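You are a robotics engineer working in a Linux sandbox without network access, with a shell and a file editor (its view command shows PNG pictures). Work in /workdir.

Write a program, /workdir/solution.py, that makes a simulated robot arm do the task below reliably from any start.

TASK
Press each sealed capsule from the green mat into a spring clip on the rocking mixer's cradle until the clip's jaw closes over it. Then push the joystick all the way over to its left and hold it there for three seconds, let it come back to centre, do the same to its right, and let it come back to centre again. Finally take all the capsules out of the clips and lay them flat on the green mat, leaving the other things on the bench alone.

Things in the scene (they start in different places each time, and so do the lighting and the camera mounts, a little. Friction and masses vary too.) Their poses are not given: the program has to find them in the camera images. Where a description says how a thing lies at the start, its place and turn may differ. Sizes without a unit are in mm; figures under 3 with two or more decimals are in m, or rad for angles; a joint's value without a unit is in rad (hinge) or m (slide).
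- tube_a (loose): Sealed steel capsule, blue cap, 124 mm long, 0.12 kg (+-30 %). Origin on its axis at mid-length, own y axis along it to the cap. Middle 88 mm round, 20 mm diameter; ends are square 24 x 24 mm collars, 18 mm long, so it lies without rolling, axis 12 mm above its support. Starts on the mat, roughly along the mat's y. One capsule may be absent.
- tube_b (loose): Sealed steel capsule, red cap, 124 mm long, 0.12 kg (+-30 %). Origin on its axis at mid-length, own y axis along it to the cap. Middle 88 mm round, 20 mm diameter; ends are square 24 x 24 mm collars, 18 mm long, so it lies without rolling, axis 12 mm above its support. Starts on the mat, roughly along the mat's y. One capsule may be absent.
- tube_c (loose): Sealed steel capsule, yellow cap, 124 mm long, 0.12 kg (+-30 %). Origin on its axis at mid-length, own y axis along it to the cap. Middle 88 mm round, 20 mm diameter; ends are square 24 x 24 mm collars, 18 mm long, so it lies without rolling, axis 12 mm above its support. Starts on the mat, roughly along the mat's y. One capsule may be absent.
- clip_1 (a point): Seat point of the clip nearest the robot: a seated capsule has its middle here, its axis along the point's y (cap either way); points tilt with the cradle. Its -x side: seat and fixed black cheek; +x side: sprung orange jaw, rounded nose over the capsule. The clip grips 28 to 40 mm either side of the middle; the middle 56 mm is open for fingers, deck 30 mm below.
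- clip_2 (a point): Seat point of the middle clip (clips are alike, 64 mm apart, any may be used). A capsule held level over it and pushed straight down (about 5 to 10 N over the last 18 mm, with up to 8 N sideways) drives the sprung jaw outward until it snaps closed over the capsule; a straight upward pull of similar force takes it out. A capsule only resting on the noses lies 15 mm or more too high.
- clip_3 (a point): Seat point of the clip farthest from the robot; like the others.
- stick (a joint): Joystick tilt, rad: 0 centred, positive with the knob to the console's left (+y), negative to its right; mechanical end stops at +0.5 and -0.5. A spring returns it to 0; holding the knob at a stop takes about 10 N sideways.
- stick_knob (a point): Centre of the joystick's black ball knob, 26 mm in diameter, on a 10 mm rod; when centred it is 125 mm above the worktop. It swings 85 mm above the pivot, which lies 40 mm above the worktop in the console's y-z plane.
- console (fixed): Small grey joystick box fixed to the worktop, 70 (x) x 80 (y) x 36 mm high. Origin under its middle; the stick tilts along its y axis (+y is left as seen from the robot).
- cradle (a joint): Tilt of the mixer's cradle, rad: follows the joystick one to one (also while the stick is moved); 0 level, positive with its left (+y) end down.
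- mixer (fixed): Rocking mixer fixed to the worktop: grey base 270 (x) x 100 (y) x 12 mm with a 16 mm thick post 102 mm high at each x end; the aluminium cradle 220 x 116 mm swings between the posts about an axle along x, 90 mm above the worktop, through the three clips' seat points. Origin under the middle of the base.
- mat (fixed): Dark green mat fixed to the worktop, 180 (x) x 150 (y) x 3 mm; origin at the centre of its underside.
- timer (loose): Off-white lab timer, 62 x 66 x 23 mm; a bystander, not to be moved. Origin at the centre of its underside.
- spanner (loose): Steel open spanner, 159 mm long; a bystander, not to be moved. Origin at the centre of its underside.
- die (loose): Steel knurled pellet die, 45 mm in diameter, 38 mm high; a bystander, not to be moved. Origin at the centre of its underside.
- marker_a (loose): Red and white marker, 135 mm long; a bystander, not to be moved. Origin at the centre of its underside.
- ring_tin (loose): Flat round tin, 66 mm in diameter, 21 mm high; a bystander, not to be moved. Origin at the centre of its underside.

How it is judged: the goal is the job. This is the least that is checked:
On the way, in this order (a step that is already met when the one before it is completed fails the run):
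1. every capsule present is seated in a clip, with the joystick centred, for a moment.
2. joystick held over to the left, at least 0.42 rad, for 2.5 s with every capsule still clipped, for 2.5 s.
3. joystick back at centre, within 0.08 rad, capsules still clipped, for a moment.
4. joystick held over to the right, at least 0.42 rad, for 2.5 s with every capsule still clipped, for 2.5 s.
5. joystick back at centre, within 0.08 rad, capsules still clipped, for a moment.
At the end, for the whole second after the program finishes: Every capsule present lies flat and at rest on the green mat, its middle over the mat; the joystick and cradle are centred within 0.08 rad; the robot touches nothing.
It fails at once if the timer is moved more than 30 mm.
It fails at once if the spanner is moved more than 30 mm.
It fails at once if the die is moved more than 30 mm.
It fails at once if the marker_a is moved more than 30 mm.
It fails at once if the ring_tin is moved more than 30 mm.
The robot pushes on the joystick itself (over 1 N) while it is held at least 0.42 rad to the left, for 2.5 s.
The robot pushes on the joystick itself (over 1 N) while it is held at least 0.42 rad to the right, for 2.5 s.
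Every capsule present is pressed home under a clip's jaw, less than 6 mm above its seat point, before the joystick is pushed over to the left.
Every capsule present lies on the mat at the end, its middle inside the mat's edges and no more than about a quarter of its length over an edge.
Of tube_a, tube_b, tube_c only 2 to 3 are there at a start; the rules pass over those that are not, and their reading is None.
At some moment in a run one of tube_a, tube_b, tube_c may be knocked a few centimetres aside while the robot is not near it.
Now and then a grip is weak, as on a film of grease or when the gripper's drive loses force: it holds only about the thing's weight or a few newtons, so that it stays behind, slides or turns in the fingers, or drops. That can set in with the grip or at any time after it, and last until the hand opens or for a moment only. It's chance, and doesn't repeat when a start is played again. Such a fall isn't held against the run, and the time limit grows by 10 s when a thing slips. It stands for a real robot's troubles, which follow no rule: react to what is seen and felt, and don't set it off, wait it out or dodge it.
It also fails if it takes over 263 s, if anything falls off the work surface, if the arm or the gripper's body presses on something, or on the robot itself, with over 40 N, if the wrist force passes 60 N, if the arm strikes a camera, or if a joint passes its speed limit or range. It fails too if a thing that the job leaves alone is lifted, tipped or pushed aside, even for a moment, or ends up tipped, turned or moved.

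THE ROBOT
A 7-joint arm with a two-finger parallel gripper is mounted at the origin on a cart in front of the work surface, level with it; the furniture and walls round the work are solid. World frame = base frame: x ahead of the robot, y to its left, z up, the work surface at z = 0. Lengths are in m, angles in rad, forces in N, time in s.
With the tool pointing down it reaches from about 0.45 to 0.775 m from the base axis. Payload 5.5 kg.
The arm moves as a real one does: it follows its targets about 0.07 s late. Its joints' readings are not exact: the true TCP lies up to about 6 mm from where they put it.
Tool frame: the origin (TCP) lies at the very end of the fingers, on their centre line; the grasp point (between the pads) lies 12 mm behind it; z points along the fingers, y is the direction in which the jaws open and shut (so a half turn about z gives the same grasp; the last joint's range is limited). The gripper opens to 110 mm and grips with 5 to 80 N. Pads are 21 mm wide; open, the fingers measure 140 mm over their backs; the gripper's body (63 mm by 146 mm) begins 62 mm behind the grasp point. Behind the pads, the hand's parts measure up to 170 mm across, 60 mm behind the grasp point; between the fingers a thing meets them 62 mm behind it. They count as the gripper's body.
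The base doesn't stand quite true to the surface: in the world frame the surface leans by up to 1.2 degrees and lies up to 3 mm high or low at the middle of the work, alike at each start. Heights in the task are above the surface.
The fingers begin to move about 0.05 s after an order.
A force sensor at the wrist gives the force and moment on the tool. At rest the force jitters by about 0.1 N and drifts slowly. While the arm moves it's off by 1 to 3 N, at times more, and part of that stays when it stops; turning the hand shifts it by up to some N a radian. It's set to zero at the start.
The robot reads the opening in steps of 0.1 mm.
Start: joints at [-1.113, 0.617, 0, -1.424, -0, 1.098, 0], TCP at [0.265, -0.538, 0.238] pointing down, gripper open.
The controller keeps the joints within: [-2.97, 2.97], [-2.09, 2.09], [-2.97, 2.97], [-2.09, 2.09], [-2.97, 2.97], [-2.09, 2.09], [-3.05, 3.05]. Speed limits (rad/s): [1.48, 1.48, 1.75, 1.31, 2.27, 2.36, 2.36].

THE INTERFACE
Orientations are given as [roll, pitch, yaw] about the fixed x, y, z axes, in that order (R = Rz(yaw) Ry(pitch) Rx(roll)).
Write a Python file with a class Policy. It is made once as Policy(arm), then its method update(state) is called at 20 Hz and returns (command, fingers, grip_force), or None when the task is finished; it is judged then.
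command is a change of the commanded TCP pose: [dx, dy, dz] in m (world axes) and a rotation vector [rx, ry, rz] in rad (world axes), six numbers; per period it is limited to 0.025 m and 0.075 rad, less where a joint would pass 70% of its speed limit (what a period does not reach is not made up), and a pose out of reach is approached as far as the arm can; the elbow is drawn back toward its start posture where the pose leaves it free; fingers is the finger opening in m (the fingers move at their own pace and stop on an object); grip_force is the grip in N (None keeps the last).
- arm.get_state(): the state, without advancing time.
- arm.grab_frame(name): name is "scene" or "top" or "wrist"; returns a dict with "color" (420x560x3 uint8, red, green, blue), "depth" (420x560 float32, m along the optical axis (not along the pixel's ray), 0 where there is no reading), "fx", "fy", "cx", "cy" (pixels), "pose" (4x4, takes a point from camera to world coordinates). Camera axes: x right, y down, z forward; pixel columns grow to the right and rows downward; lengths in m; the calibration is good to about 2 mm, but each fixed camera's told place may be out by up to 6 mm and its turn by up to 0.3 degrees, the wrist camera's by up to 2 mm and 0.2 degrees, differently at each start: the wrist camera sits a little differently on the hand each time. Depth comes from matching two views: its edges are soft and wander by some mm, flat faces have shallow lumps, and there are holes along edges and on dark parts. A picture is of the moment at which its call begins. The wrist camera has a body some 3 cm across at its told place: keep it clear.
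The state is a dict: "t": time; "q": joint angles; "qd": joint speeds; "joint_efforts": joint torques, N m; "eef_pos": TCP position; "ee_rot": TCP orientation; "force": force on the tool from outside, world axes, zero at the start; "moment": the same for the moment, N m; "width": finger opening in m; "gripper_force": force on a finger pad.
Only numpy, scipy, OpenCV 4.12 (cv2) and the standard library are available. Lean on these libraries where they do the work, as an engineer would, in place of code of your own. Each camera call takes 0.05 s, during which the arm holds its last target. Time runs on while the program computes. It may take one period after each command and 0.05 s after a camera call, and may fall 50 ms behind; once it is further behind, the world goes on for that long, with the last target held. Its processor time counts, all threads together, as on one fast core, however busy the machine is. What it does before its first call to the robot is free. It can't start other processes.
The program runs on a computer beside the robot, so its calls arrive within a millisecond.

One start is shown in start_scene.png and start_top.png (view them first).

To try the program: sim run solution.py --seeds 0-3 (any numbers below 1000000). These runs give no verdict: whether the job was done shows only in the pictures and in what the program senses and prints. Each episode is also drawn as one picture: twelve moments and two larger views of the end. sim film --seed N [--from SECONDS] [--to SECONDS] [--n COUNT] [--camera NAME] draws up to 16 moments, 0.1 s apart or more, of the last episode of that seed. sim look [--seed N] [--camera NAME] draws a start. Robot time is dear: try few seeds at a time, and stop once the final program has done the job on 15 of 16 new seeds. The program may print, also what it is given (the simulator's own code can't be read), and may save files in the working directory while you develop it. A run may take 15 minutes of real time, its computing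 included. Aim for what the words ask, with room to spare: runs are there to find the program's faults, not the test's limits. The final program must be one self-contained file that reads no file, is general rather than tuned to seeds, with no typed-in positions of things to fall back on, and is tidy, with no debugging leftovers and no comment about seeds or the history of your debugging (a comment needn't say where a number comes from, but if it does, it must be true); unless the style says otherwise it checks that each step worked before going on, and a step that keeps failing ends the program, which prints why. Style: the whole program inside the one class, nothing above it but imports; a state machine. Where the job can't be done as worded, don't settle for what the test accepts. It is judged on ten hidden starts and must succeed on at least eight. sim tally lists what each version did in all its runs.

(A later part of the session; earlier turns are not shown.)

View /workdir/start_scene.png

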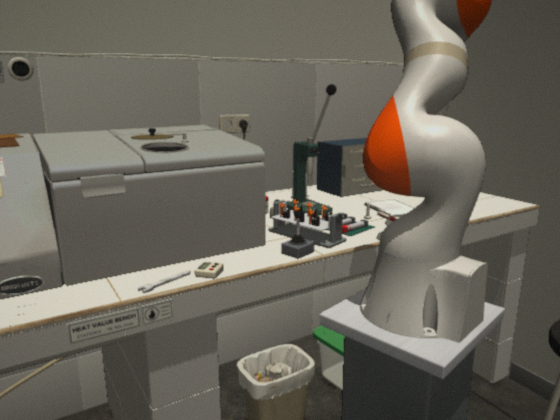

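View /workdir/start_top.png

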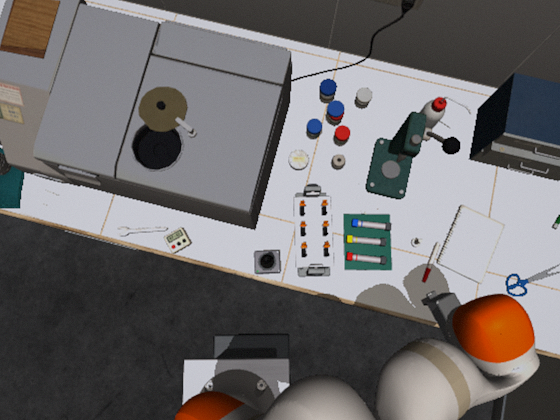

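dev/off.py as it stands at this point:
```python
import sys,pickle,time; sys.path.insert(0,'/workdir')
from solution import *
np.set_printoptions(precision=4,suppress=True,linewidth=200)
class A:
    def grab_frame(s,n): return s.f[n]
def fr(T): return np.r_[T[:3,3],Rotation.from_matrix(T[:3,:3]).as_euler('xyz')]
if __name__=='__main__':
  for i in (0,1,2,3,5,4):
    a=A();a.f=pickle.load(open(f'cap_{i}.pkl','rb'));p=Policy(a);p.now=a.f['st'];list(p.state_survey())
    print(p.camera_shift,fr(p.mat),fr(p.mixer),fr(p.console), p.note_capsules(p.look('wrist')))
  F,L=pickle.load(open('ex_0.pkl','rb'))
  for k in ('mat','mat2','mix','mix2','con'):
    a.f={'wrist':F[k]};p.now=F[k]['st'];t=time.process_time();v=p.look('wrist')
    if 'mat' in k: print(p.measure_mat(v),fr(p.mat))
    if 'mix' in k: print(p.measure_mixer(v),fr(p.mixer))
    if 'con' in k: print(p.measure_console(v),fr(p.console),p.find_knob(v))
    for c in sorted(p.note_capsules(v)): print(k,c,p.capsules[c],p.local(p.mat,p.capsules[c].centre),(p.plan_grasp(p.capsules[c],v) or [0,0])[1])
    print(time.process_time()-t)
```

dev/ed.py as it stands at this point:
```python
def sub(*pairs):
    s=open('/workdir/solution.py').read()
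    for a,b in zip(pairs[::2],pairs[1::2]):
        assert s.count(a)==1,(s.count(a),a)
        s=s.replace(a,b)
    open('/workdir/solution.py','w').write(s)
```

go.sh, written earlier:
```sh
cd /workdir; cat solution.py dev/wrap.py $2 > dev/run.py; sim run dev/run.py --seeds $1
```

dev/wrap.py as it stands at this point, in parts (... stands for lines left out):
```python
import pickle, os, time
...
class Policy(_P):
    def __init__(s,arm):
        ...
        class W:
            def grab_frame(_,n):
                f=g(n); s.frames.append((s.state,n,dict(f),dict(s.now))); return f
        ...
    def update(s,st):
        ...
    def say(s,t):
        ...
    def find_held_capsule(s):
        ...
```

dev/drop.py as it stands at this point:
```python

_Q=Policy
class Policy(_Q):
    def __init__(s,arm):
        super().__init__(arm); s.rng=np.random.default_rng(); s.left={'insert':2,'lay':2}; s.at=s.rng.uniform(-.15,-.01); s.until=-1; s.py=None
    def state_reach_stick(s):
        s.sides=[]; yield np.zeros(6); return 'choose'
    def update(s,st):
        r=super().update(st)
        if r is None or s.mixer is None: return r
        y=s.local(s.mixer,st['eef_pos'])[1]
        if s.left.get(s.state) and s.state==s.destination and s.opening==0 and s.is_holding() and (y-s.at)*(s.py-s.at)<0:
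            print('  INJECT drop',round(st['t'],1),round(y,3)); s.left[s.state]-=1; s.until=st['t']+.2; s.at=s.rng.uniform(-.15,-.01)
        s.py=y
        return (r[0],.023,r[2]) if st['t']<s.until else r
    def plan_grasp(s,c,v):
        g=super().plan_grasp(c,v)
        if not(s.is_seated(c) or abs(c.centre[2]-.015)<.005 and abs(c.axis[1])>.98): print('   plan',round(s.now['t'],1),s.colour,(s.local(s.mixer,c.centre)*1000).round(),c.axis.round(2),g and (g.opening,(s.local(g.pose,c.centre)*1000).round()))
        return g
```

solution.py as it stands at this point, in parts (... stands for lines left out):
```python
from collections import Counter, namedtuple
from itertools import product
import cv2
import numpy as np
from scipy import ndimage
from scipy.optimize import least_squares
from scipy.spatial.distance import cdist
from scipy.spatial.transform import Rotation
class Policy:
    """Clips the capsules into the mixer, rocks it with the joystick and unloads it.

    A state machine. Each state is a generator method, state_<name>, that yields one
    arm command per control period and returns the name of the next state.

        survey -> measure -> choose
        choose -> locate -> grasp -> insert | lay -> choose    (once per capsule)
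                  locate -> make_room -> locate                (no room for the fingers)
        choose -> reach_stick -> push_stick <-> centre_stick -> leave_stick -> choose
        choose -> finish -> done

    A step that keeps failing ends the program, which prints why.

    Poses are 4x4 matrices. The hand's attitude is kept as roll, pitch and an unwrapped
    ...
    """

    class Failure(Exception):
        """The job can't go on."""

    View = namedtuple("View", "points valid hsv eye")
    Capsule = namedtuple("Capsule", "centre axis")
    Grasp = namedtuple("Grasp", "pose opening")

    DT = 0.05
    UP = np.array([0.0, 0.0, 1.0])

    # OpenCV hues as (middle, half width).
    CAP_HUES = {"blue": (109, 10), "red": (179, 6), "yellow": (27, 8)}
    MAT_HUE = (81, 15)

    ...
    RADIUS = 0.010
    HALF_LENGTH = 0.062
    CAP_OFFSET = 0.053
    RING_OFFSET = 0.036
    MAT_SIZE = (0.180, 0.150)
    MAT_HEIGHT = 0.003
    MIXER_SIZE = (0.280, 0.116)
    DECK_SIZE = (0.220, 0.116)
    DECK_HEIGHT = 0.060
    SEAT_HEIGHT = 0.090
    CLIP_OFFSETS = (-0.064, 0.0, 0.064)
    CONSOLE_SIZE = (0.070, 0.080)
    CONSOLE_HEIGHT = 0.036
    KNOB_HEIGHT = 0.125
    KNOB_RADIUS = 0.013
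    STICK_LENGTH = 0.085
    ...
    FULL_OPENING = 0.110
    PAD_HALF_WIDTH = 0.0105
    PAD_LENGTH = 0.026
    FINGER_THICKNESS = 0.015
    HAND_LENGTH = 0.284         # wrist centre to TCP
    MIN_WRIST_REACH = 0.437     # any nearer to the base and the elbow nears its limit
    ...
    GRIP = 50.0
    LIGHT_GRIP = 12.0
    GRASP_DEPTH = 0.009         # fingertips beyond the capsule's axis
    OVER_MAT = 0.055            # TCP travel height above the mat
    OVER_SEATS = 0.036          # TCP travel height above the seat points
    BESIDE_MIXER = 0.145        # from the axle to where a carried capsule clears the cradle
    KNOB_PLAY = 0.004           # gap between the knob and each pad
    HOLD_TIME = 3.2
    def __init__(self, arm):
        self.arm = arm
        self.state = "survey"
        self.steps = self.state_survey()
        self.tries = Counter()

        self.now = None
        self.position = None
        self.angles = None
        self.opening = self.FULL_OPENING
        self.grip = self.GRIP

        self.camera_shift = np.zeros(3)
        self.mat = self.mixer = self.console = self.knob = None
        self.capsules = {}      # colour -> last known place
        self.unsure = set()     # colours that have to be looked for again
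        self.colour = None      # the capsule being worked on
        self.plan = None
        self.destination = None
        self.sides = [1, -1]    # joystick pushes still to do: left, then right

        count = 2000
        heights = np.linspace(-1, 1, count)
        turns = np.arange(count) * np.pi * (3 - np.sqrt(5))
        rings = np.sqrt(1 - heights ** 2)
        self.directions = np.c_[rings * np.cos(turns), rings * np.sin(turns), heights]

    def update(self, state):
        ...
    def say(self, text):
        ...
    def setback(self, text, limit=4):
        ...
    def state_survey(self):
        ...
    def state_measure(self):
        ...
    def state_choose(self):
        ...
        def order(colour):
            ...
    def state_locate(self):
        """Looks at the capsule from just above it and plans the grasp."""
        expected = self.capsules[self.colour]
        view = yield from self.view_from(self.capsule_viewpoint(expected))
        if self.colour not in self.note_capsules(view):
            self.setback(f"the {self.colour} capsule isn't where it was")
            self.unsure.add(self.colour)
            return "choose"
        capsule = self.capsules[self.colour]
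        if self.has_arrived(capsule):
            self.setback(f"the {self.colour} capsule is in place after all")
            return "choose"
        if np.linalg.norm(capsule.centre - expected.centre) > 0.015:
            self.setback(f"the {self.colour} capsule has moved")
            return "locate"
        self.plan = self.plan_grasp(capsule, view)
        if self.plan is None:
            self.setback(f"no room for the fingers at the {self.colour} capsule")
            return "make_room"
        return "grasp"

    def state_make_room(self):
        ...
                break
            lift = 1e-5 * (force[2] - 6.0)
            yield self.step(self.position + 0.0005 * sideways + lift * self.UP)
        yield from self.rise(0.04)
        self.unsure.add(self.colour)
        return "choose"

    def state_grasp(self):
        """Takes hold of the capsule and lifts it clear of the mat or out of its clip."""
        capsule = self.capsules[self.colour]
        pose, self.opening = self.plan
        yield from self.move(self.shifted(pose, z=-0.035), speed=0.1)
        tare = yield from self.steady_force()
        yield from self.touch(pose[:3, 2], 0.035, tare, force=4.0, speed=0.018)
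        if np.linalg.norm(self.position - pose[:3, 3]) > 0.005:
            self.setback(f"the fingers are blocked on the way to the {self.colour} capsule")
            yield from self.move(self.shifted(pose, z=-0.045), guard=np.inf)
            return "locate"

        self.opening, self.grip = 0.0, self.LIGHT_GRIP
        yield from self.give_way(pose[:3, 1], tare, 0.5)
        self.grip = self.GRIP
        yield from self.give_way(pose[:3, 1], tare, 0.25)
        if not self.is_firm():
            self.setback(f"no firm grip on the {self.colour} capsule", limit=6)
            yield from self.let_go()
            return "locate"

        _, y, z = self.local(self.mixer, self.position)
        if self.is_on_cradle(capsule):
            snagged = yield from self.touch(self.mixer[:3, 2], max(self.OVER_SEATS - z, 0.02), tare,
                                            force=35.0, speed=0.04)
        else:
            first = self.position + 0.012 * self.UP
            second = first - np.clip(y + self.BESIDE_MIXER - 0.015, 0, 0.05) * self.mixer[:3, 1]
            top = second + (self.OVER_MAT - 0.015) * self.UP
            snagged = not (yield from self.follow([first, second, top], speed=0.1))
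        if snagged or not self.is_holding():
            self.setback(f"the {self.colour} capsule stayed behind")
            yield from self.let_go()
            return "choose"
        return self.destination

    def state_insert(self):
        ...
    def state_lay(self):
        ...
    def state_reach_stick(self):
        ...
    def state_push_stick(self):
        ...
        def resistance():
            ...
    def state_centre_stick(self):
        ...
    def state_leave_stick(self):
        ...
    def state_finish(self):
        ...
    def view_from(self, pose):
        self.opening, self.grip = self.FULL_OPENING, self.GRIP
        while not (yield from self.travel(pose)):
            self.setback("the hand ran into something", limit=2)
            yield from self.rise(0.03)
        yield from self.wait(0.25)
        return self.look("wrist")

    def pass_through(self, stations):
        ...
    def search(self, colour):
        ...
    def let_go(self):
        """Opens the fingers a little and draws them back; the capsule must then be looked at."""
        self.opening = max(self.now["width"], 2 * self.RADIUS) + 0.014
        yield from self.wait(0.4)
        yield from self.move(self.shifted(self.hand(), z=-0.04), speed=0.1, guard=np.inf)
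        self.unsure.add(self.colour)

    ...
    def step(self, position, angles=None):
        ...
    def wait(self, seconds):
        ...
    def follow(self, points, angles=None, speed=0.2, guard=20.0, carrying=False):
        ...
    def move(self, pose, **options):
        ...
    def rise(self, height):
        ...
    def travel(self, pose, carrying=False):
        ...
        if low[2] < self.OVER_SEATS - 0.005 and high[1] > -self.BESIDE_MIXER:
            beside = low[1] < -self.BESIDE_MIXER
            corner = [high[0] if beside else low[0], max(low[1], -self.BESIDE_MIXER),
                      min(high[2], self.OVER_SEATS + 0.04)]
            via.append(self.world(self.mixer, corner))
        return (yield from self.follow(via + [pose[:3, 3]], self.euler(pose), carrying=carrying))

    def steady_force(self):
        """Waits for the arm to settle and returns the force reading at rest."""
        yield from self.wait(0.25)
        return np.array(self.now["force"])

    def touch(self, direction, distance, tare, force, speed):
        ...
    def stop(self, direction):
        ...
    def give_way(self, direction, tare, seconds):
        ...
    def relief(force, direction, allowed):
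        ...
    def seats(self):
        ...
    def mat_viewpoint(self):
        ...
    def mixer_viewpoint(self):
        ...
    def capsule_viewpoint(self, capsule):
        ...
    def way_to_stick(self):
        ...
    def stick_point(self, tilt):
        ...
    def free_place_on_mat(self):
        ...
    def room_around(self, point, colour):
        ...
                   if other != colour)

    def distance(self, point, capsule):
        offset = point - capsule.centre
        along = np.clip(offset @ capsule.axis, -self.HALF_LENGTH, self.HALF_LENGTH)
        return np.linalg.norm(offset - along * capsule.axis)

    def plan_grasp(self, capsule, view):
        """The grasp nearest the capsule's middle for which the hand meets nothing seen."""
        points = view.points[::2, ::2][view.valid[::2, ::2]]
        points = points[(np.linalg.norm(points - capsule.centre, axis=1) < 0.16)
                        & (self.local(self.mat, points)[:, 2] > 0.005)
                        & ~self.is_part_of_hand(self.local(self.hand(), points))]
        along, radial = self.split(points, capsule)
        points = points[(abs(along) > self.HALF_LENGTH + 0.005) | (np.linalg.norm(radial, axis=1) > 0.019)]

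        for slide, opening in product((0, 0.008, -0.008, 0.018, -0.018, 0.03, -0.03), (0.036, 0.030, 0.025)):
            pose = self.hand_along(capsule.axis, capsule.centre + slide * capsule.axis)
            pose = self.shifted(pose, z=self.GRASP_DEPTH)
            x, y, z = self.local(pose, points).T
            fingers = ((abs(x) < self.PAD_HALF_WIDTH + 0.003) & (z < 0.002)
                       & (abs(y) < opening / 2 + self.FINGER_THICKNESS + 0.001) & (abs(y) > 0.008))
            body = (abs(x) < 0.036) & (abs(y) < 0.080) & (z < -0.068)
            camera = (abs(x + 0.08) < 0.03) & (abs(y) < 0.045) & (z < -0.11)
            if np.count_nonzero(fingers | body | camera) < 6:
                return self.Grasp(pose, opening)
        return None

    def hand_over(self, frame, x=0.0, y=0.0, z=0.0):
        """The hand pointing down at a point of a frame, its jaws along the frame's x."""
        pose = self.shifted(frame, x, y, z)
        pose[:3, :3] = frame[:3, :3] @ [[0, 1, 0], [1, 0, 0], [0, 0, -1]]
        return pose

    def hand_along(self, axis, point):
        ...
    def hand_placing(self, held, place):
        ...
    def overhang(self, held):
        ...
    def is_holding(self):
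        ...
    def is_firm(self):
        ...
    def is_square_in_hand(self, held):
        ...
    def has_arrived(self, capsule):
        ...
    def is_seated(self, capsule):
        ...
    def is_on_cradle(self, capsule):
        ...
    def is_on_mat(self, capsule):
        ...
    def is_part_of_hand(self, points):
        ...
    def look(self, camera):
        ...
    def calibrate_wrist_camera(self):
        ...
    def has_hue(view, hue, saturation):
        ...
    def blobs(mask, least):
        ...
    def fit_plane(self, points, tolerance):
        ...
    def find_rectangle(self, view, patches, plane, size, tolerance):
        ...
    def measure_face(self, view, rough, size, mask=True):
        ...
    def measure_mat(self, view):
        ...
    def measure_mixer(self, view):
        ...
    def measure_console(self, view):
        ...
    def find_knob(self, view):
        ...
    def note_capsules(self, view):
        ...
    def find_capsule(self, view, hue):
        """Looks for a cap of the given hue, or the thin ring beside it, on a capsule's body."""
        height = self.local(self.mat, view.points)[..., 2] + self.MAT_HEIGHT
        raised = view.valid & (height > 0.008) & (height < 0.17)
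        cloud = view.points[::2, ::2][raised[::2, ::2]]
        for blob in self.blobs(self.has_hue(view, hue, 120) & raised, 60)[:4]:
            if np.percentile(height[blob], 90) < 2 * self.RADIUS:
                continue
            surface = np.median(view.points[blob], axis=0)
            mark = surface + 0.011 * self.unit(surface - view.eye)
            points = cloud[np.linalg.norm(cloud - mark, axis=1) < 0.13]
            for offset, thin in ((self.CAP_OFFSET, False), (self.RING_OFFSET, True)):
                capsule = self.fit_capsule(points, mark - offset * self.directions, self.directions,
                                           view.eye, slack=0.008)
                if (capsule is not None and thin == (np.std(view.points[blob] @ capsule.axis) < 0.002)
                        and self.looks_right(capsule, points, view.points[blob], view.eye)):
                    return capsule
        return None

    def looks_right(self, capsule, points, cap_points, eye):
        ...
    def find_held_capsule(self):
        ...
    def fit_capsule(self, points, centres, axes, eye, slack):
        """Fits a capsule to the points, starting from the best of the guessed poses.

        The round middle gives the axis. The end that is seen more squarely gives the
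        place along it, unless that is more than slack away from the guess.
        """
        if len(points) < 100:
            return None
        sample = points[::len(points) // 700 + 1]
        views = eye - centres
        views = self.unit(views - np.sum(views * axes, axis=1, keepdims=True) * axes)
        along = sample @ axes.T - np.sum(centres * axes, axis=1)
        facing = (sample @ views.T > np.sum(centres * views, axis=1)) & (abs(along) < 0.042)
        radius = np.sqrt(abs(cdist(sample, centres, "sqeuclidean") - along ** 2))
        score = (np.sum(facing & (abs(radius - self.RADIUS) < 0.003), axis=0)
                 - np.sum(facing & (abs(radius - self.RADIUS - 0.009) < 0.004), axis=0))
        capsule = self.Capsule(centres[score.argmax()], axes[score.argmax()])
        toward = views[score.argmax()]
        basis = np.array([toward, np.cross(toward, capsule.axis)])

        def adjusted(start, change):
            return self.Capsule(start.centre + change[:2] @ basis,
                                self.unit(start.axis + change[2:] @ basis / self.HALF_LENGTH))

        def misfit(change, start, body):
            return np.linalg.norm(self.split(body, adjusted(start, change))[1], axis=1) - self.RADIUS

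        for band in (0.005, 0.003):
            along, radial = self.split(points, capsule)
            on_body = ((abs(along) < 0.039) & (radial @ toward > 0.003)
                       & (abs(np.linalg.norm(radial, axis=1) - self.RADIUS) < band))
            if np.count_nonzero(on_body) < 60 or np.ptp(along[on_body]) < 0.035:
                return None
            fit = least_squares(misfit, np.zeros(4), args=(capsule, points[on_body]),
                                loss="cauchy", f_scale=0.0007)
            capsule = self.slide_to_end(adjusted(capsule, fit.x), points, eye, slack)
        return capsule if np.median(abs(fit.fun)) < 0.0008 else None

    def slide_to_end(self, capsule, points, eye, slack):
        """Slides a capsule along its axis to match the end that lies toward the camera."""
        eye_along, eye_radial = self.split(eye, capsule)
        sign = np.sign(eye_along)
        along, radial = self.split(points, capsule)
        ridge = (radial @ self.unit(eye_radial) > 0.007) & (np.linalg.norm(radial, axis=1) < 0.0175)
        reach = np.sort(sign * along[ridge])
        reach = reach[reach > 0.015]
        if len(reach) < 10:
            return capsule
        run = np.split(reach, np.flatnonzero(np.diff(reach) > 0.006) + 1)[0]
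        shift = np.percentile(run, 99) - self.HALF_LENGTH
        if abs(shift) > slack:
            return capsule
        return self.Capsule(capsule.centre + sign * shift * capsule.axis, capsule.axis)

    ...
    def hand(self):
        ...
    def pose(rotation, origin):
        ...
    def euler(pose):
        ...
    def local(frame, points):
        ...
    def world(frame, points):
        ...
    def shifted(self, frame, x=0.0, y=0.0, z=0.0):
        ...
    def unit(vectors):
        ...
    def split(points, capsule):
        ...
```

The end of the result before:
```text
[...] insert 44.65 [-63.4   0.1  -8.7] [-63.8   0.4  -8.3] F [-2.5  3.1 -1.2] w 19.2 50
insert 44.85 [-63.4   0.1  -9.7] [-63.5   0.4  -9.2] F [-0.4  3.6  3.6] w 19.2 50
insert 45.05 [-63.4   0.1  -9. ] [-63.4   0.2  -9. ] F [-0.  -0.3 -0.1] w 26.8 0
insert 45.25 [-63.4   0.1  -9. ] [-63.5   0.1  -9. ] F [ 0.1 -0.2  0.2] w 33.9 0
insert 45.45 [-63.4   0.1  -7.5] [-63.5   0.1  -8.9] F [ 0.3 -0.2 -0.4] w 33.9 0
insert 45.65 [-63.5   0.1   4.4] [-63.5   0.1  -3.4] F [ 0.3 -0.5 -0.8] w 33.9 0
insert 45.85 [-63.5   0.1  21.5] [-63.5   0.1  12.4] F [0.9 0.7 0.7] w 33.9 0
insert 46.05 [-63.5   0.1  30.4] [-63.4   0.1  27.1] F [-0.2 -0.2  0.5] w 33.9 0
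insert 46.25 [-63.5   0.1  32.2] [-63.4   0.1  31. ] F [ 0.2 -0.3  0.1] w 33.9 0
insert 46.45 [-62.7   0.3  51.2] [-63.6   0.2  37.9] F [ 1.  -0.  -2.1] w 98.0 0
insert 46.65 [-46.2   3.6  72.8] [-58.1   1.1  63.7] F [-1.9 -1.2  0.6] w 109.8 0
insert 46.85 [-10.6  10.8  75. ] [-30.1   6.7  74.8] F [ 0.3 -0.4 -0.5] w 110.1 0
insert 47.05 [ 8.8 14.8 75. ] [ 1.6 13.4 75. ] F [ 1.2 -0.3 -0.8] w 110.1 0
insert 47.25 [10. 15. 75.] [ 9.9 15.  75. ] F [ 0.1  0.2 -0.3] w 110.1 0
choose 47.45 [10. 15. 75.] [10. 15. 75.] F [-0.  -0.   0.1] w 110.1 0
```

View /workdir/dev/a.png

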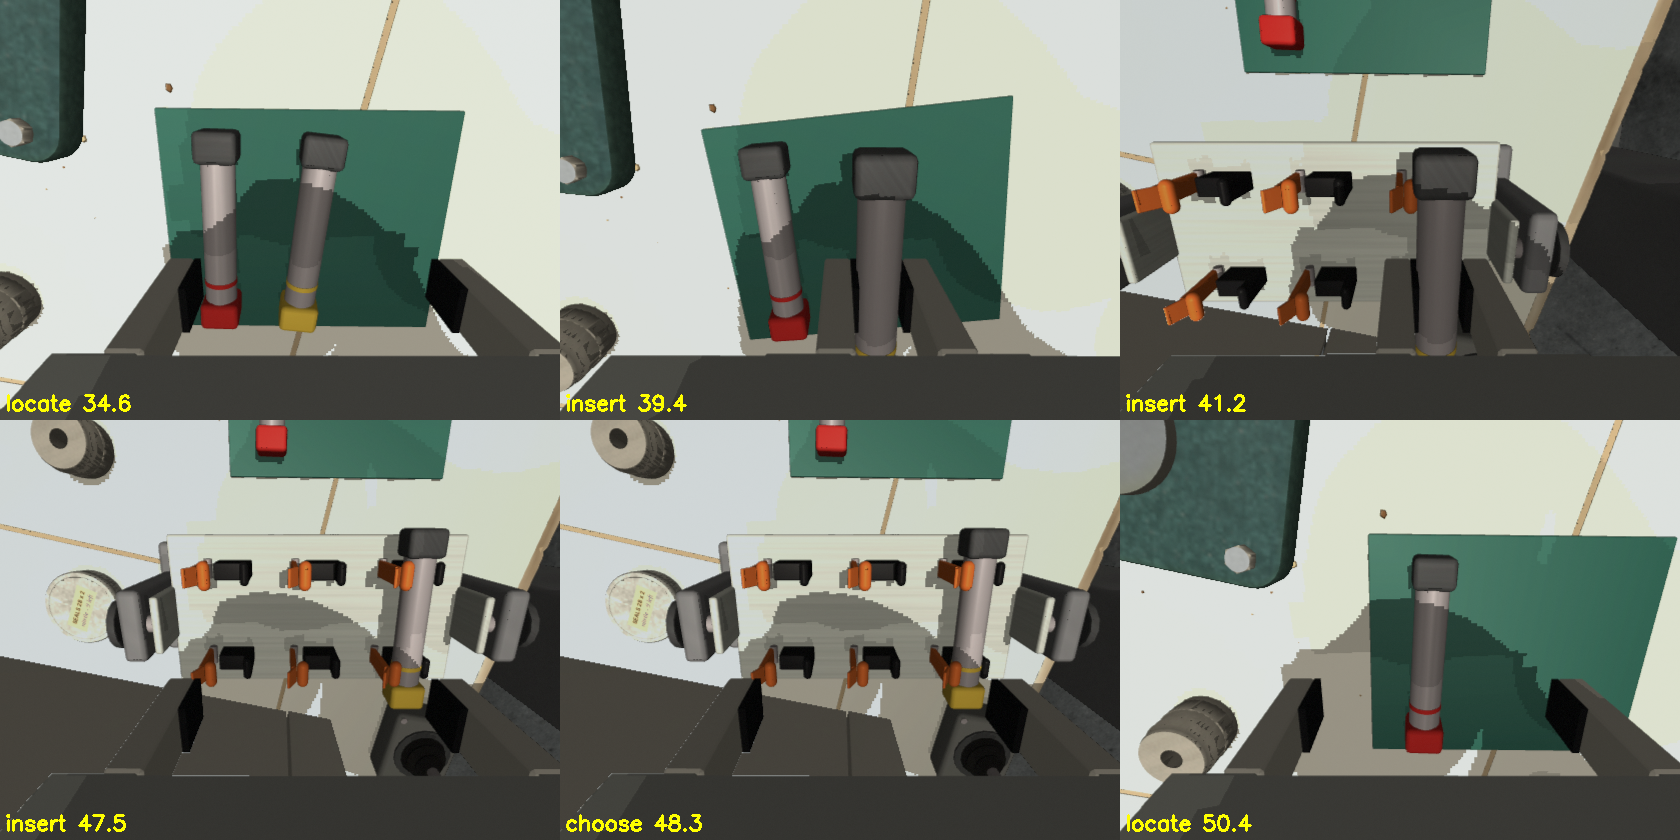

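```bash
cd /workdir/dev; cat > rp.py <<'E'
from off import *
import glob
class P(Policy):
    def looks_right(s,capsule,points,cap,eye):
        toward = s.unit(s.split(eye, capsule)[1]); across = (cap - capsule.centre) @ np.cross(toward, capsule.axis)
        along, radial = s.split(points, capsule); misfit = abs(np.linalg.norm(radial, axis=1) - s.RADIUS)
        near = (abs(along) < 0.042) & (radial @ toward > 0.003) & (misfit < 0.007); on = near & (misfit < 0.002)
        r=super().looks_right(capsule,points,cap,eye)
        s.o+=f' [{r} n{len(cap)} w{np.ptp(across)*1000:.0f} f{on.sum()/near.sum():.2f} l{np.ptp(along[on])*1000:.0f} sd{np.std(cap@capsule.axis)*1000:.1f}]'; return r
    def fit_capsule(s,*a,**k):
        r=super().fit_capsule(*a,**k)
        if r is None: s.o+=' nofit'
        return r
D=pickle.load(open(sys.argv[1],'rb'));a=A();p=P(a);p.mat,p.mixer,p.camera_shift=D['mat'],D['mixer'],D['shift']
for s,n,f,st in D['frames'][2:]:
    if st['width']<.1: continue
    a.f={n:f};p.now=st;v=p.look(n);p.o=''
    for c,h in p.CAP_HUES.items():
        p.o+=' '+c; k=p.find_capsule(v,h)
    print(s,round(st['t'],1),p.o)
    if abs(st['t']-47.5)<.2: print(np.percentile(v.hsv[268:287,388:420].reshape(-1,3),[5,25,50,75,95],axis=0).T)
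E
python3 rp.py log_16055_73.pkl
```

View /workdir/pics/part_1_6.png

View /workdir/pics/part_2_7.png

```text
measure 2.5  blue red [True n558 w25 f1.00 l83 sd4.7] yellow [True n516 w22 f1.00 l84 sd4.6]
measure 4.3  blue red nofit nofit nofit nofit yellow nofit nofit
locate 6.5  blue red [True n860 w25 f1.00 l84 sd4.7] yellow [True n757 w23 f1.00 l84 sd4.7]
locate 12.1  blue red [True n861 w24 f1.00 l84 sd4.7] yellow [True n755 w22 f1.00 l84 sd4.7]
choose 21.1  blue red [True n964 w25 f0.95 l84 sd4.6] yellow nofit nofit
locate 22.3  blue red [True n1005 w29 f0.95 l84 sd4.5] yellow [False n708 w23 f1.00 l41 sd4.7] nofit [False n110 w18 f0.81 l39 sd1.0]
lay 33.5  blue red [True n562 w25 f1.00 l84 sd4.6] yellow [True n503 w22 f1.00 l84 sd4.6]
locate 34.6  blue red [True n886 w25 f1.00 l84 sd4.8] yellow [True n864 w24 f1.00 l84 sd4.7]
insert 47.5  blue red nofit nofit yellow nofit [False n78 w12 f0.91 l84 sd1.0]
[[ 22.    23.    23.    23.    23.  ]
 [182.   184.   185.   187.   194.65]
 [ 66.   133.   148.   150.   151.  ]]
choose 48.3  blue red nofit nofit yellow [True n720 w25 f0.92 l84 sd4.6]
locate 50.4  blue red [True n838 w24 f1.00 l84 sd4.7] yellow
insert 63.0  blue red [True n625 w23 f0.90 l84 sd4.6] yellow [True n707 w26 f0.92 l84 sd4.4]
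locate 64.2  blue red [True n686 w23 f0.87 l84 sd4.6] yellow [True n736 w22 f0.91 l84 sd4.5]
choose 72.5  blue red yellow [True n459 w23 f1.00 l84 sd4.7]
locate 73.6  blue red yellow [True n812 w23 f1.00 l84 sd4.7]
lay 83.7  blue red yellow [True n543 w24 f1.00 l83 sd4.7]
locate 85.2  blue red [True n730 w22 f0.91 l84 sd4.6] yellow nofit nofit nofit nofit
choose 93.6  blue red [True n491 w25 f1.00 l84 sd4.6] yellow [True n546 w25 f1.00 l83 sd4.7]
locate 94.7  blue red [True n813 w24 f1.00 l84 sd4.6] yellow [False n390 w15 f1.00 l83 sd4.1] [True n154 w19 f1.00 l83 sd0.9]
lay 104.6  blue red [True n538 w23 f1.00 l83 sd4.8] yellow [True n535 w25 f1.00 l84 sd4.6]
finish 105.4  blue red [True n525 w24 f1.00 l84 sd4.6] yellow [True n533 w25 f1.00 l83 sd4.6]
```

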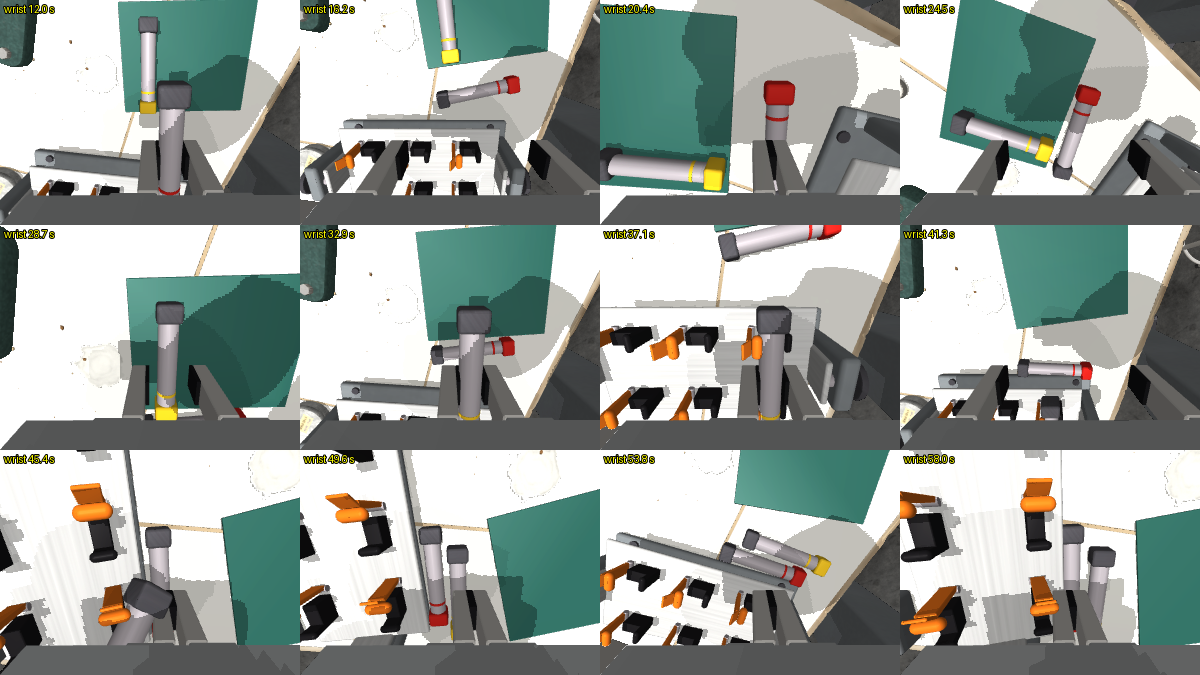

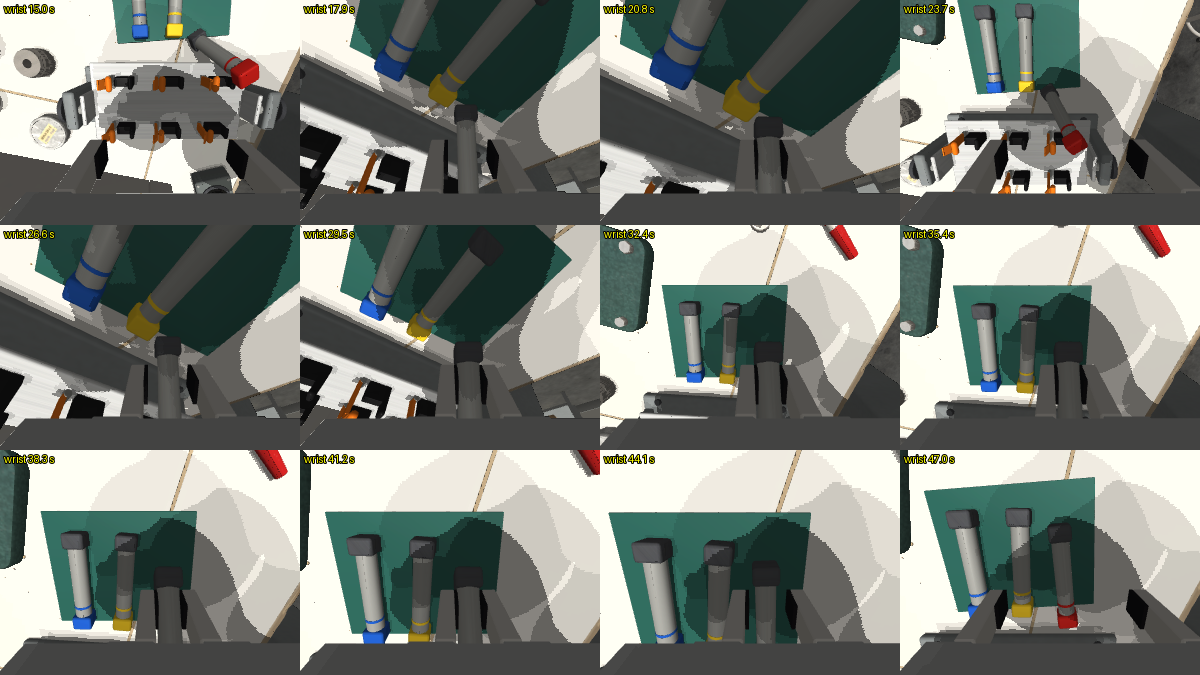

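```bash
cd /workdir/dev; python3 - <<'E'
from ed import sub
s=open('/workdir/solution.py').read()
def between(a,b): i=s.index(a); return s[i:s.index(b,i)]
sub(between('        self.plan = self.plan_grasp(capsule, view)','    def state_grasp'),
'''        obstacles = self.obstacles_around(capsule, view)
        self.plan = self.plan_grasp(capsule, obstacles)
        if self.plan is not None:
            return "grasp"

        self.setback(f"no room for the fingers at the {self.colour} capsule", limit=5)
        for colour, other in self.capsules.items():
            if colour != self.colour and self.is_seated(other) and self.distance(capsule.centre, other) < 0.045:
                self.colour, self.destination = colour, "lay"
                return "locate"
        self.plan = self.plan_drag(capsule, obstacles)
        return "choose" if self.plan is None else "drag"

    def state_drag(self):
        """Frees a hemmed-in capsule by pressing the fingertips on it and drawing it aside."""
        pose, direction = self.plan
        rest = self.position[2] - pose[2, 3]
        gap = 0.012 + self.HALF_LENGTH * abs(self.capsules[self.colour].axis[2])
        self.opening = 0.0
        if (yield from self.approach(pose, gap)):
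            tare = yield from self.steady_force()
            yield from self.touch(pose[:3, 2], gap + 0.004, tare, force=3.0, speed=0.009)
            for _ in range(50):
                force = self.now["force"] - tare
                if np.linalg.norm(force) > 25.0:
                    break
                yield self.step(self.position + 0.0007 * direction + 1e-5 * (force[2] - 6.0) * self.UP)
        yield from self.move(self.shifted(self.hand(), z=-rest), speed=0.1, guard=np.inf)
        self.unsure = {colour for colour, capsule in self.capsules.items() if not self.is_seated(capsule)}
        return "choose"

''',
'''        yield from self.move(self.shifted(pose, z=-0.035), speed=0.1)
        tare = yield from self.steady_force()
        yield from self.touch(pose[:3, 2], 0.035, tare, force=4.0, speed=0.018)
''','''        arrived = yield from self.approach(pose, 0.035)
        tare = yield from self.steady_force()
        if arrived:
            yield from self.touch(pose[:3, 2], 0.035, tare, force=4.0, speed=0.018)
''',
'self.move(self.shifted(pose, z=-0.045), guard=np.inf)','self.move(self.shifted(self.hand(), z=-0.04), speed=0.1, guard=np.inf)',
'locate -> make_room -> locate                (no','locate -> drag -> choose                     (no',
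'''    Grasp = namedtuple("Grasp", "pose opening")
''','''    Grasp = namedtuple("Grasp", "pose opening")
    Drag = namedtuple("Drag", "pose direction")
''',
between('    def plan_grasp','    def hand_over'),
'''    def obstacles_around(self, capsule, view):
        """The points seen near a capsule that aren't of it, of the hand or of the bench."""
        points = view.points[::2, ::2][view.valid[::2, ::2]]
        points = points[(np.linalg.norm(points - capsule.centre, axis=1) < 0.2)
                        & (self.local(self.mat, points)[:, 2] > 0.005)
                        & ~self.is_part_of_hand(self.local(self.hand(), points))]
        along, radial = self.split(points, capsule)
        return points[(abs(along) > self.HALF_LENGTH + 0.005) | (np.linalg.norm(radial, axis=1) > 0.019)]

    def hand_fits(self, pose, opening, obstacles):
        """Whether the hand can come to a pose along its fingers without meeting an obstacle."""
        x, y, z = self.local(pose, obstacles).T
        fingers = ((abs(x) < self.PAD_HALF_WIDTH + 0.003) & (z < 0.002)
                   & (abs(y) < opening / 2 + self.FINGER_THICKNESS + 0.001))
        body = (abs(x) < 0.036) & (abs(y) < 0.080) & (z < -0.068)
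        camera = (abs(x + 0.08) < 0.03) & (abs(y) < 0.045) & (z < -0.11)
        return np.count_nonzero(fingers | body | camera) < 6

    def plan_grasp(self, capsule, obstacles):
        """The grasp nearest the capsule's middle that the hand fits, or None."""
        slides = 0.0, 0.008, -0.008, 0.018, -0.018, 0.03, -0.03
        for slide, opening in product(slides, (0.036, 0.030, 0.025)):
            pose = self.hand_along(capsule.axis, capsule.centre + slide * capsule.axis)
            pose = self.shifted(pose, z=self.GRASP_DEPTH)
            if self.hand_fits(pose, opening, obstacles):
                return self.Grasp(pose, opening)
        return None

    def plan_drag(self, capsule, obstacles):
        """A place on top of the capsule for the fingertips and the roomier side of it, or None."""
        def room(direction):
            point = capsule.centre + 0.02 * direction
            return (min(self.room_around(point, self.colour), 0.045)
                    + 2 * min(-self.local(self.mixer, point)[1], self.BESIDE_MIXER + 0.02)
                    - 0.1 * np.linalg.norm(point - self.mat[:3, 3]))

        sideways = self.unit(np.cross(capsule.axis, self.UP))
        for lean, slide in product((0.0, 0.3, 0.6), (0.0, 0.025, -0.025, 0.05, -0.05)):
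            top = capsule.centre + slide * capsule.axis + self.RADIUS * self.UP
            pose = self.hand_over(self.mixer, *self.local(self.mixer, top))
            # Leaning away from the mixer, the fingertips touch with their outer edge.
            pose = pose @ self.pose(Rotation.from_euler("y", lean), np.zeros(3))
            pose = self.shifted(pose, x=0.007 if lean else 0.0)
            if self.hand_fits(self.shifted(pose, z=-0.006), 0.0, obstacles):
                return self.Drag(pose, max(sideways, -sideways, key=room))
        return None

''',
'''    def steady_force''','''    def approach(self, pose, gap):
        """Lines the hand up at its present height and brings it to a gap short of a pose."""
        distance = (pose[2, 3] - self.position[2]) / pose[2, 2]
        if distance > gap + 0.03 and not (yield from self.move(self.shifted(pose, z=-distance))):
            return False
        return (yield from self.move(self.shifted(pose, z=-gap), speed=0.06, guard=10.0))

    def steady_force''',
'''        self.opening, self.grip = self.FULL_OPENING, self.GRIP
        while not (yield from self.travel(pose)):''','''        while not (yield from self.travel(pose)):''',
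'''        yield from self.wait(0.25)
        return self.look("wrist")''','''        self.opening, self.grip = self.FULL_OPENING, self.GRIP
        yield from self.wait(0.4)
        return self.look("wrist")''',
'''        shift = np.percentile(run, 99) - self.HALF_LENGTH
''','''        lost_edge = 0.006 * np.linalg.norm(eye_radial)      # the last two pixels give no reading
        shift = np.percentile(run, 99) + lost_edge - self.HALF_LENGTH
''',
'''        cloud = view.points[::2, ::2][raised[::2, ::2]]
''','''        cloud = view.points[::2, ::2][raised[::2, ::2]]
        cloud = cloud[~self.is_part_of_hand(self.local(self.hand(), cloud))]
''')
E
cat > dbg.py <<'E'
from off import *
import inspect,textwrap,solution
src=textwrap.dedent(inspect.getsource(Policy.fit_capsule)).replace("    toward = views[","    o=np.argsort(-score)[:5]; print(len(points),len(sample),score[o],axes[o].round(2).tolist())\n    toward = views[").replace("    return capsule if np","    print(capsule,np.median(abs(fit.fun)))\n    return capsule if np")
exec(src,solution.__dict__); Policy.fit_capsule=solution.fit_capsule
D=pickle.load(open('log_16055_73.pkl','rb'));a=A();p=Policy(a);p.mat,p.mixer,p.camera_shift=D['mat'],D['mixer'],D['shift']
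for s,n,f,st in D['frames'][2:]:
    if 47<st['t']<49 or 62<st['t']<64: a.f={n:f};p.now=st;print('->',p.find_capsule(p.look(n),p.CAP_HUES['yellow']))
E
python3 dbg.py
```

```text
9464 676 [34 32 28 25 21] [[-0.13, 0.99, -0.03], [-0.05, 1.0, 0.01], [0.03, 1.0, 0.04], [-0.21, 0.98, -0.06], [0.67, 0.74, 0.02]]
Capsule(centre=array([ 0.5141, -0.1855,  0.0922]), axis=array([0.0197, 0.9998, 0.0103])) 0.0010679936583039128
9464 676 [38 34 34 32 32] [[0.03, 1.0, 0.04], [-0.13, 0.99, -0.03], [-0.02, 1.0, 0.1], [-0.05, 1.0, 0.01], [-0.1, 0.99, 0.06]]
Capsule(centre=array([ 0.5057, -0.1648,  0.09  ]), axis=array([0.0345, 0.999 , 0.027 ])) 0.0005527461981133207
9329 667 [47 45 37 34 28] [[-0.05, 1.0, 0.01], [-0.13, 0.99, -0.03], [0.0, 1.0, -0.05], [-0.21, 0.98, -0.06], [-0.08, 0.99, -0.08]]
Capsule(centre=array([ 0.5047, -0.2019,  0.0897]), axis=array([ 0.0172,  0.9998, -0.0111])) 0.0005263253965011828
9329 667 [42 36 35 27 27] [[-0.13, 0.99, -0.03], [-0.05, 1.0, 0.01], [-0.21, 0.98, -0.06], [0.0, 1.0, -0.05], [-0.08, 0.99, -0.08]]
Capsule(centre=array([ 0.505 , -0.1853,  0.0896]), axis=array([0.0317, 0.9995, 0.0049])) 0.0003913901824192014
-> None
9540 682 [40 31 31 23 23] [[0.03, 1.0, 0.04], [-0.05, 1.0, 0.01], [-0.13, 0.99, -0.03], [0.08, 1.0, -0.01], [-0.21, 0.98, -0.06]]
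Capsule(centre=array([ 0.505 , -0.1853,  0.0895]), axis=array([0.0292, 0.9996, 0.0053])) 0.00042632893106650006
-> Capsule(centre=array([ 0.505 , -0.1853,  0.0895]), axis=array([0.0292, 0.9996, 0.0053]))
9722 695 [38 33 26 21 21] [[0.03, 1.0, 0.04], [-0.05, 1.0, 0.01], [0.08, 1.0, -0.01], [-0.1, 0.99, 0.06], [-0.13, 0.99, -0.03]]
Capsule(centre=array([ 0.505 , -0.1853,  0.0895]), axis=array([0.03  , 0.9995, 0.0037])) 0.00035873170437618167
-> Capsule(centre=array([ 0.505 , -0.1853,  0.0895]), axis=array([0.03  , 0.9995, 0.0037]))
```

```bash
cd /workdir/dev; python3 - <<'E'
from ed import sub
sub('count = 2000','count = 3000','for band in (0.005, 0.003):','for band in (0.007, 0.005, 0.003, 0.003):','loss="cauchy", f_scale=0.0007','loss="cauchy", f_scale=band / 4')
s=open('wrap.py').read()
s=s.replace("s.frames.append((s.state,n,dict(f),dict(s.now)))","s.frames.append((s.state,n,dict(f),dict(s.now))) if s.now['width']>.03 and len(s.frames)<32 else 0")
open('wrap.py','w').write(s)
s=open('drop.py').read()
s=s.replace("and s.is_holding() and","and st['t']>s.until+3 and s.is_holding() and")
open('drop.py','w').write(s)
E
python3 dbg.py | grep -- '->'
cat > adj.py <<'E'

_Q=Policy
class Policy(_Q):
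    inject=True
    def state_reach_stick(s):
        yield np.zeros(6); return 'done'
    def plan_grasp(s,c,o):
        g=None if s.inject else super().plan_grasp(c,o)
        print('   plan',round(s.now['t'],1),s.colour,(s.local(s.mat,c.centre)*1000).round(),c.axis.round(2),'room',round(s.room_around(c.centre,s.colour),3),g and (g.opening,(s.local(g.pose,c.centre)*1000).round()))
        return g
    def plan_drag(s,c,o):
        d=super().plan_drag(c,o)
        if s.inject: s.inject=False; d=s.Drag(d.pose,d.direction*np.sign(d.direction[0]))
        return d
E
rm -f log_*; sh go.sh 7 dev/adj.py;  sh go.sh 6 dev/adj.py
```

```text
-> Capsule(centre=array([ 0.505 , -0.1853,  0.0896]), axis=array([0.0318, 0.9995, 0.005 ]))
-> Capsule(centre=array([ 0.505 , -0.1853,  0.0895]), axis=array([0.0291, 0.9996, 0.0053]))
-> Capsule(centre=array([ 0.505 , -0.1853,  0.0895]), axis=array([0.0298, 0.9995, 0.0036]))
seed 7: ran (61.83 s, 1.23 s of it while the program computed)
  peaks (forces smoothed over 0.04 s; joint_speed as a share of its limit): {'wrist_N': 14.09, 'joint_speed': 0.48}
  printed:
    [   4.5 s] measure: found capsules: blue, red, yellow
       plan 6.8 red [-56.  -2.  12.] [-0.09  1.    0.  ] room 0.05 None
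    [   6.8 s] locate: no room for the fingers at the red capsule
       plan 15.5 blue [50.  7. 12.] [-0.03  1.    0.  ] room 0.048 (0.036, array([ 0., -0., -9.]))
    [  28.9 s] insert: the blue capsule is seated[-64.2  -0.3  -0. ]
       plan 31.4 yellow [ 1. 10. 12.] [-0.08  1.    0.  ] room 0.08 (0.036, array([ 0., -0., -9.]))
    [  44.3 s] insert: the yellow capsule is seated[-0.2  0.9 -0.1]
       plan 46.9 red [-84. -25.  12.] [0.05 1.   0.  ] room 0.155 (0.036, array([-0., -0., -9.]))
    [  60.3 s] insert: the red capsule is seated[63.7  0.9 -0.1]
    /workdir/dev/log_17125_58.pkl
    qmax [1.113  1.1916 0.0459 1.6575 0.048  1.1434 1.2165] final {'blue': array([-43.8, 168.3,  86.7]), 'red': array([ 83.8, 159.8,  86.7]), 'yellow': array([ 20.2, 164.6,  86.8])}
seed 7 drawn, picture: /workdir/pics/film_19_7.png
1 run
seed 6: ran (53.33 s, 0.68 s of it while the program computed)
  peaks (forces smoothed over 0.04 s; joint_speed as a share of its limit): {'wrist_N': 11.6, 'joint_speed': 0.4}
  printed:
    [   4.4 s] measure: found capsules: red, yellow
       plan 6.8 red [-0. 10. 12.] [-0.15  0.99  0.  ] room 0.053 None
    [   6.8 s] locate: no room for the fingers at the red capsule
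       plan 15.4 red [32. 11. 12.] [-0.15  0.99  0.  ] room 0.025 None
    [  15.4 s] locate: no room for the fingers at the red capsule
       plan 23.8 red [ 1. 10. 12.] [-0.14  0.99  0.01] room 0.056 (0.036, array([-0., -0., -9.]))
       held 28.8 (array([ 0.1,  0. , -5.8]), array([ 1.    , -0.0017,  0.0024]))
       held 30.7 (array([ 0.2, -0.1, -5.8]), array([ 1.    , -0.0034,  0.0026]))
    [  36.7 s] insert: the red capsule is seated[-64.2  -0.4  -0. ]
       plan 39.1 yellow [57.  7. 12.] [-0.14  0.99  0.  ] room 0.163 (0.036, array([ 0.,  0., -9.]))
    [  51.8 s] insert: the yellow capsule is seated[ 0.   0.7 -0. ]
    /workdir/dev/log_17177_55.pkl
    qmax [1.113  1.0761 0.0501 1.7026 0.041  1.0983 1.2708] final {'red': array([ 57.3, 213.5,  86.6]), 'yellow': array([120.4, 204.4,  86.6])}
seed 6 drawn, picture: /workdir/pics/film_20_6.png
1 run
```

```bash
cd /workdir/dev; rm -f log_*; sh go.sh 9-12 dev/drop.py
```

```text
seed 9: ran (79.98 s, 1.98 s of it while the program computed)
  peaks (forces smoothed over 0.04 s; joint_speed as a share of its limit): {'wrist_N': 9.69, 'joint_speed': 0.4}
  printed:
    [   4.6 s] measure: found capsules: blue, red, yellow
      INJECT drop 13.2 -0.111
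       held 13.7 None
    [  13.7 s] insert: the red capsule slipped on the way to its clip
    [  13.9 s] lay: the red capsule dropped
       plan 19.7 red [-120. -159.  -76.] [ 0.83 -0.56  0.02] (0.036, array([ 0.,  0., -9.]))
    [  25.1 s] grasp: the red capsule stayed behind
       plan 29.5 red [-119. -159.  -76.] [ 0.83 -0.56  0.03] (0.036, array([-0., -0., -9.]))
      INJECT drop 36.3 -0.06
       held 36.9 None
    [  36.9 s] insert: the red capsule slipped on the way to its clip
    [  37.1 s] lay: the red capsule dropped
       plan 41.3 red [-128.  -42.  -35.] [-0.61 -0.4  -0.69] (0.036, array([  7.,  -0., -12.]))
    [  46.6 s] grasp: the fingers are blocked on the way to the red capsule
       plan 49.4 red [-128.  -42.  -35.] [-0.61 -0.4  -0.68] (0.036, array([  8.,   0., -12.]))
    [  54.6 s] grasp: the fingers are blocked on the way to the red capsule
       plan 57.4 red [-128.  -42.  -35.] [-0.61 -0.4  -0.68] (0.036, array([  8.,  -0., -12.]))
    [  62.6 s] grasp: the fingers are blocked on the way to the red capsule
       plan 65.4 red [-128.  -42.  -35.] [-0.61 -0.39 -0.68] (0.036, array([  8.,   0., -12.]))
    [  70.7 s] grasp: the fingers are blocked on the way to the red capsule
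       plan 73.4 red [-128.  -42.  -35.] [-0.61 -0.39 -0.69] (0.036, array([  7.,  -0., -12.]))
    [  78.7 s] grasp: giving up: the fingers are blocked on the way to the red capsule (5 times)
    /workdir/dev/log_17329_52.pkl
    qmax [1.113  0.9924 0.2682 1.9678 0.6569 1.0983 1.3439] final {'blue': array([  4.2, -16.4,  12.2]), 'red': array([-81.6, 149. ,  52.5]), 'yellow': array([17.5, 44.2, 11.1])}
seed 10: ran (150.93 s, 3.93 s of it while the program computed)
  peaks (forces smoothed over 0.04 s; joint_speed as a share of its limit): {'wrist_N': 39.67, 'joint_speed': 0.54}
  printed:
    [   4.3 s] measure: found capsules: blue, red, yellow
      INJECT drop 13.5 -0.031
       held 14.0 None
    [  14.0 s] insert: the red capsule slipped on the way to its clip
    [  14.2 s] lay: the red capsule dropped
       plan 18.4 red [-68.  -6.   9.] [0.   0.99 0.11] (0.036, array([-0.,  0., -9.]))
    [  30.6 s] insert: the red capsule is seated[-63.4  -0.3  -0.1]
      INJECT drop 39.7 -0.1
       held 40.2 None
    [  40.2 s] insert: the yellow capsule slipped on the way to its clip
    [  40.4 s] lay: the yellow capsule dropped
    [  59.2 s] insert: the blue capsule is seated[ 0.   0.9 -0.1]
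       plan 61.5 yellow [  32. -142.  -78.] [ 0.47 -0.88 -0.  ] (0.036, array([ 0., -0., -9.]))
    [  74.7 s] insert: the yellow capsule is seated[64.7  0.9 -0.1]
      INJECT drop 82.2 -0.085
    [  82.7 s] lay: the red capsule dropped
       plan 86.9 red [ -73. -133.  -75.] [-0.29  0.96  0.  ] (0.036, array([-0.,  0., -9.]))
    [  97.1 s] lay: the red capsule lies on the mat
       held 104.4 (array([ 0.2, -0. , -6.3]), array([1.    , 0.0019, 0.0051]))
      INJECT drop 104.9 -0.037
    [ 105.4 s] lay: the blue capsule dropped
       plan 110.5 blue [  33. -131.  -78.] [-0.4   0.91  0.  ] (0.036, array([-0., -0., -9.]))
    [ 121.4 s] lay: the blue capsule lies on the mat
    [ 133.7 s] lay: the red capsule lies on the mat
    [ 148.4 s] lay: the yellow capsule lies on the mat
    [ 149.4 s] finish: all capsules are back on the mat
    /workdir/dev/log_17390_94.pkl
    qmax [1.113  1.1502 0.0939 1.6875 0.1018 1.1257 1.2426] final {'blue': array([52.6,  1.2, 11.9]), 'red': array([ 1. ,  1.3, 12. ]), 'yellow': array([-51.2,   1.2,  11.9])}
seed 11: ran (49.16 s, 0.66 s of it while the program computed)
  peaks (forces smoothed over 0.04 s; joint_speed as a share of its limit): {'wrist_N': 9.91, 'joint_speed': 0.7}
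  printed:
    [   4.2 s] measure: found capsules: blue, yellow
      INJECT drop 12.9 -0.07
       held 13.4 None
    [  13.4 s] insert: the yellow capsule slipped on the way to its clip
    [  13.6 s] lay: the yellow capsule dropped
       plan 17.5 yellow [-64. -44.  -2.] [-0.29  0.6   0.75] (0.036, array([ 16.,  -0., -17.]))
    [  22.2 s] grasp: the fingers are blocked on the way to the yellow capsule
       plan 24.4 yellow [-64. -44.  -2.] [-0.28  0.6   0.75] (0.036, array([ 16.,   0., -17.]))
    [  28.9 s] grasp: the fingers are blocked on the way to the yellow capsule
       plan 31.0 yellow [-64. -44.  -2.] [-0.29  0.6   0.75] (0.036, array([ 16.,  -0., -17.]))
    [  35.4 s] grasp: the fingers are blocked on the way to the yellow capsule
       plan 37.5 yellow [-64. -44.  -2.] [-0.28  0.6   0.75] (0.036, array([ 16.,   0., -17.]))
    [  41.7 s] grasp: the fingers are blocked on the way to the yellow capsule
       plan 43.8 yellow [-64. -44.  -2.] [-0.29  0.6   0.75] (0.036, array([ 16.,   0., -17.]))
    [  47.9 s] grasp: giving up: the fingers are blocked on the way to the yellow capsule (5 times)
    /workdir/dev/log_17287_68.pkl
    qmax [1.113  0.9858 0.1402 1.6982 0.1144 1.4703 1.1108] final {'blue': array([50.2, -9.4, 12. ]), 'yellow': array([ 59.4, 141.7,  85.4])}
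seed 12: ran (164.27 s, 1.92 s of it while the program computed)
  peaks (forces smoothed over 0.04 s; joint_speed as a share of its limit): {'wrist_N': 27.64, 'joint_speed': 0.58}
  printed:
    [   4.6 s] measure: found capsules: blue, red, yellow
      INJECT drop 13.4 -0.05
       held 13.9 None
    [  13.9 s] insert: the red capsule slipped on the way to its clip
    [  14.1 s] lay: the red capsule dropped
       plan 17.8 red [-67. -26.   8.] [0.03 0.98 0.17] (0.036, array([-18.,   0.,  -9.]))
       held 22.9 (array([-17.8,  -0.2,  -3.6]), array([ 0.9876, -0.0011, -0.1572]))
    [  22.9 s] insert: the red capsule sits badly in the fingers
       held 23.1 (array([-17.9,  -0.1,  -3.6]), array([ 0.9876,  0.0003, -0.1567]))
       held 25.7 (array([-17.9,  -0. ,  -3.6]), array([ 0.9876,  0.0002, -0.1567]))
    [  30.1 s] lay: the red capsule lies on the mat
      INJECT drop 37.8 -0.071
       held 38.4 None
    [  38.4 s] insert: the red capsule slipped on the way to its clip
    [  38.6 s] lay: the red capsule dropped
       plan 42.4 red [-64. -46.  -4.] [-0.05  0.91  0.41] (0.036, array([ 8.,  0., -9.]))
       held 49.2 (array([ 9.2, -0.8, -6.6]), array([ 0.9963, -0.0847, -0.016 ]))
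       held 50.3 (array([ 9.5, -0.9, -6.7]), array([ 0.996 , -0.0878, -0.0155]))
    [  56.5 s] insert: the red capsule is seated[-64.1   0.2  -0.1]
    [  58.9 s] locate: no room for the fingers at the yellow capsule
    [  80.7 s] insert: the blue capsule is seated[-0.2  0.4 -0. ]
    [  87.0 s] grasp: no firm grip on the yellow capsule
    [ 102.5 s] insert: the yellow capsule is seated[64.7  0.3 -0. ]
      INJECT drop 110.0 -0.087
    [ 110.5 s] lay: the red capsule dropped
       plan 114.4 red [ -10. -135.  -76.] [ 0.38  0.92 -0.03] (0.036, array([ 0., -0., -9.]))
      INJECT drop 119.7 -0.146
    [ 120.2 s] lay: the red capsule dropped
    [ 134.5 s] lay: the red capsule lies on the mat
    [ 147.9 s] lay: the blue capsule lies on the mat
    [ 161.7 s] lay: the yellow capsule lies on the mat
    [ 162.7 s] finish: all capsules are back on the mat
    /workdir/dev/log_17423_97.pkl
    qmax [1.113  1.2448 0.1594 1.7764 0.2151 1.2135 1.3978] final {'blue': array([ 1. ,  0.5, 11.9]), 'red': array([52.7,  0.5, 11.9]), 'yellow': array([-51.9,   0.5,  11.9])}
seed 9 drawn, picture: /workdir/pics/film_24_9.png
seed 10 drawn, picture: /workdir/pics/film_24_10.png
seed 11 drawn, picture: /workdir/pics/film_24_11.png
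seed 12 drawn, picture: /workdir/pics/film_24_12.png
4 run
```

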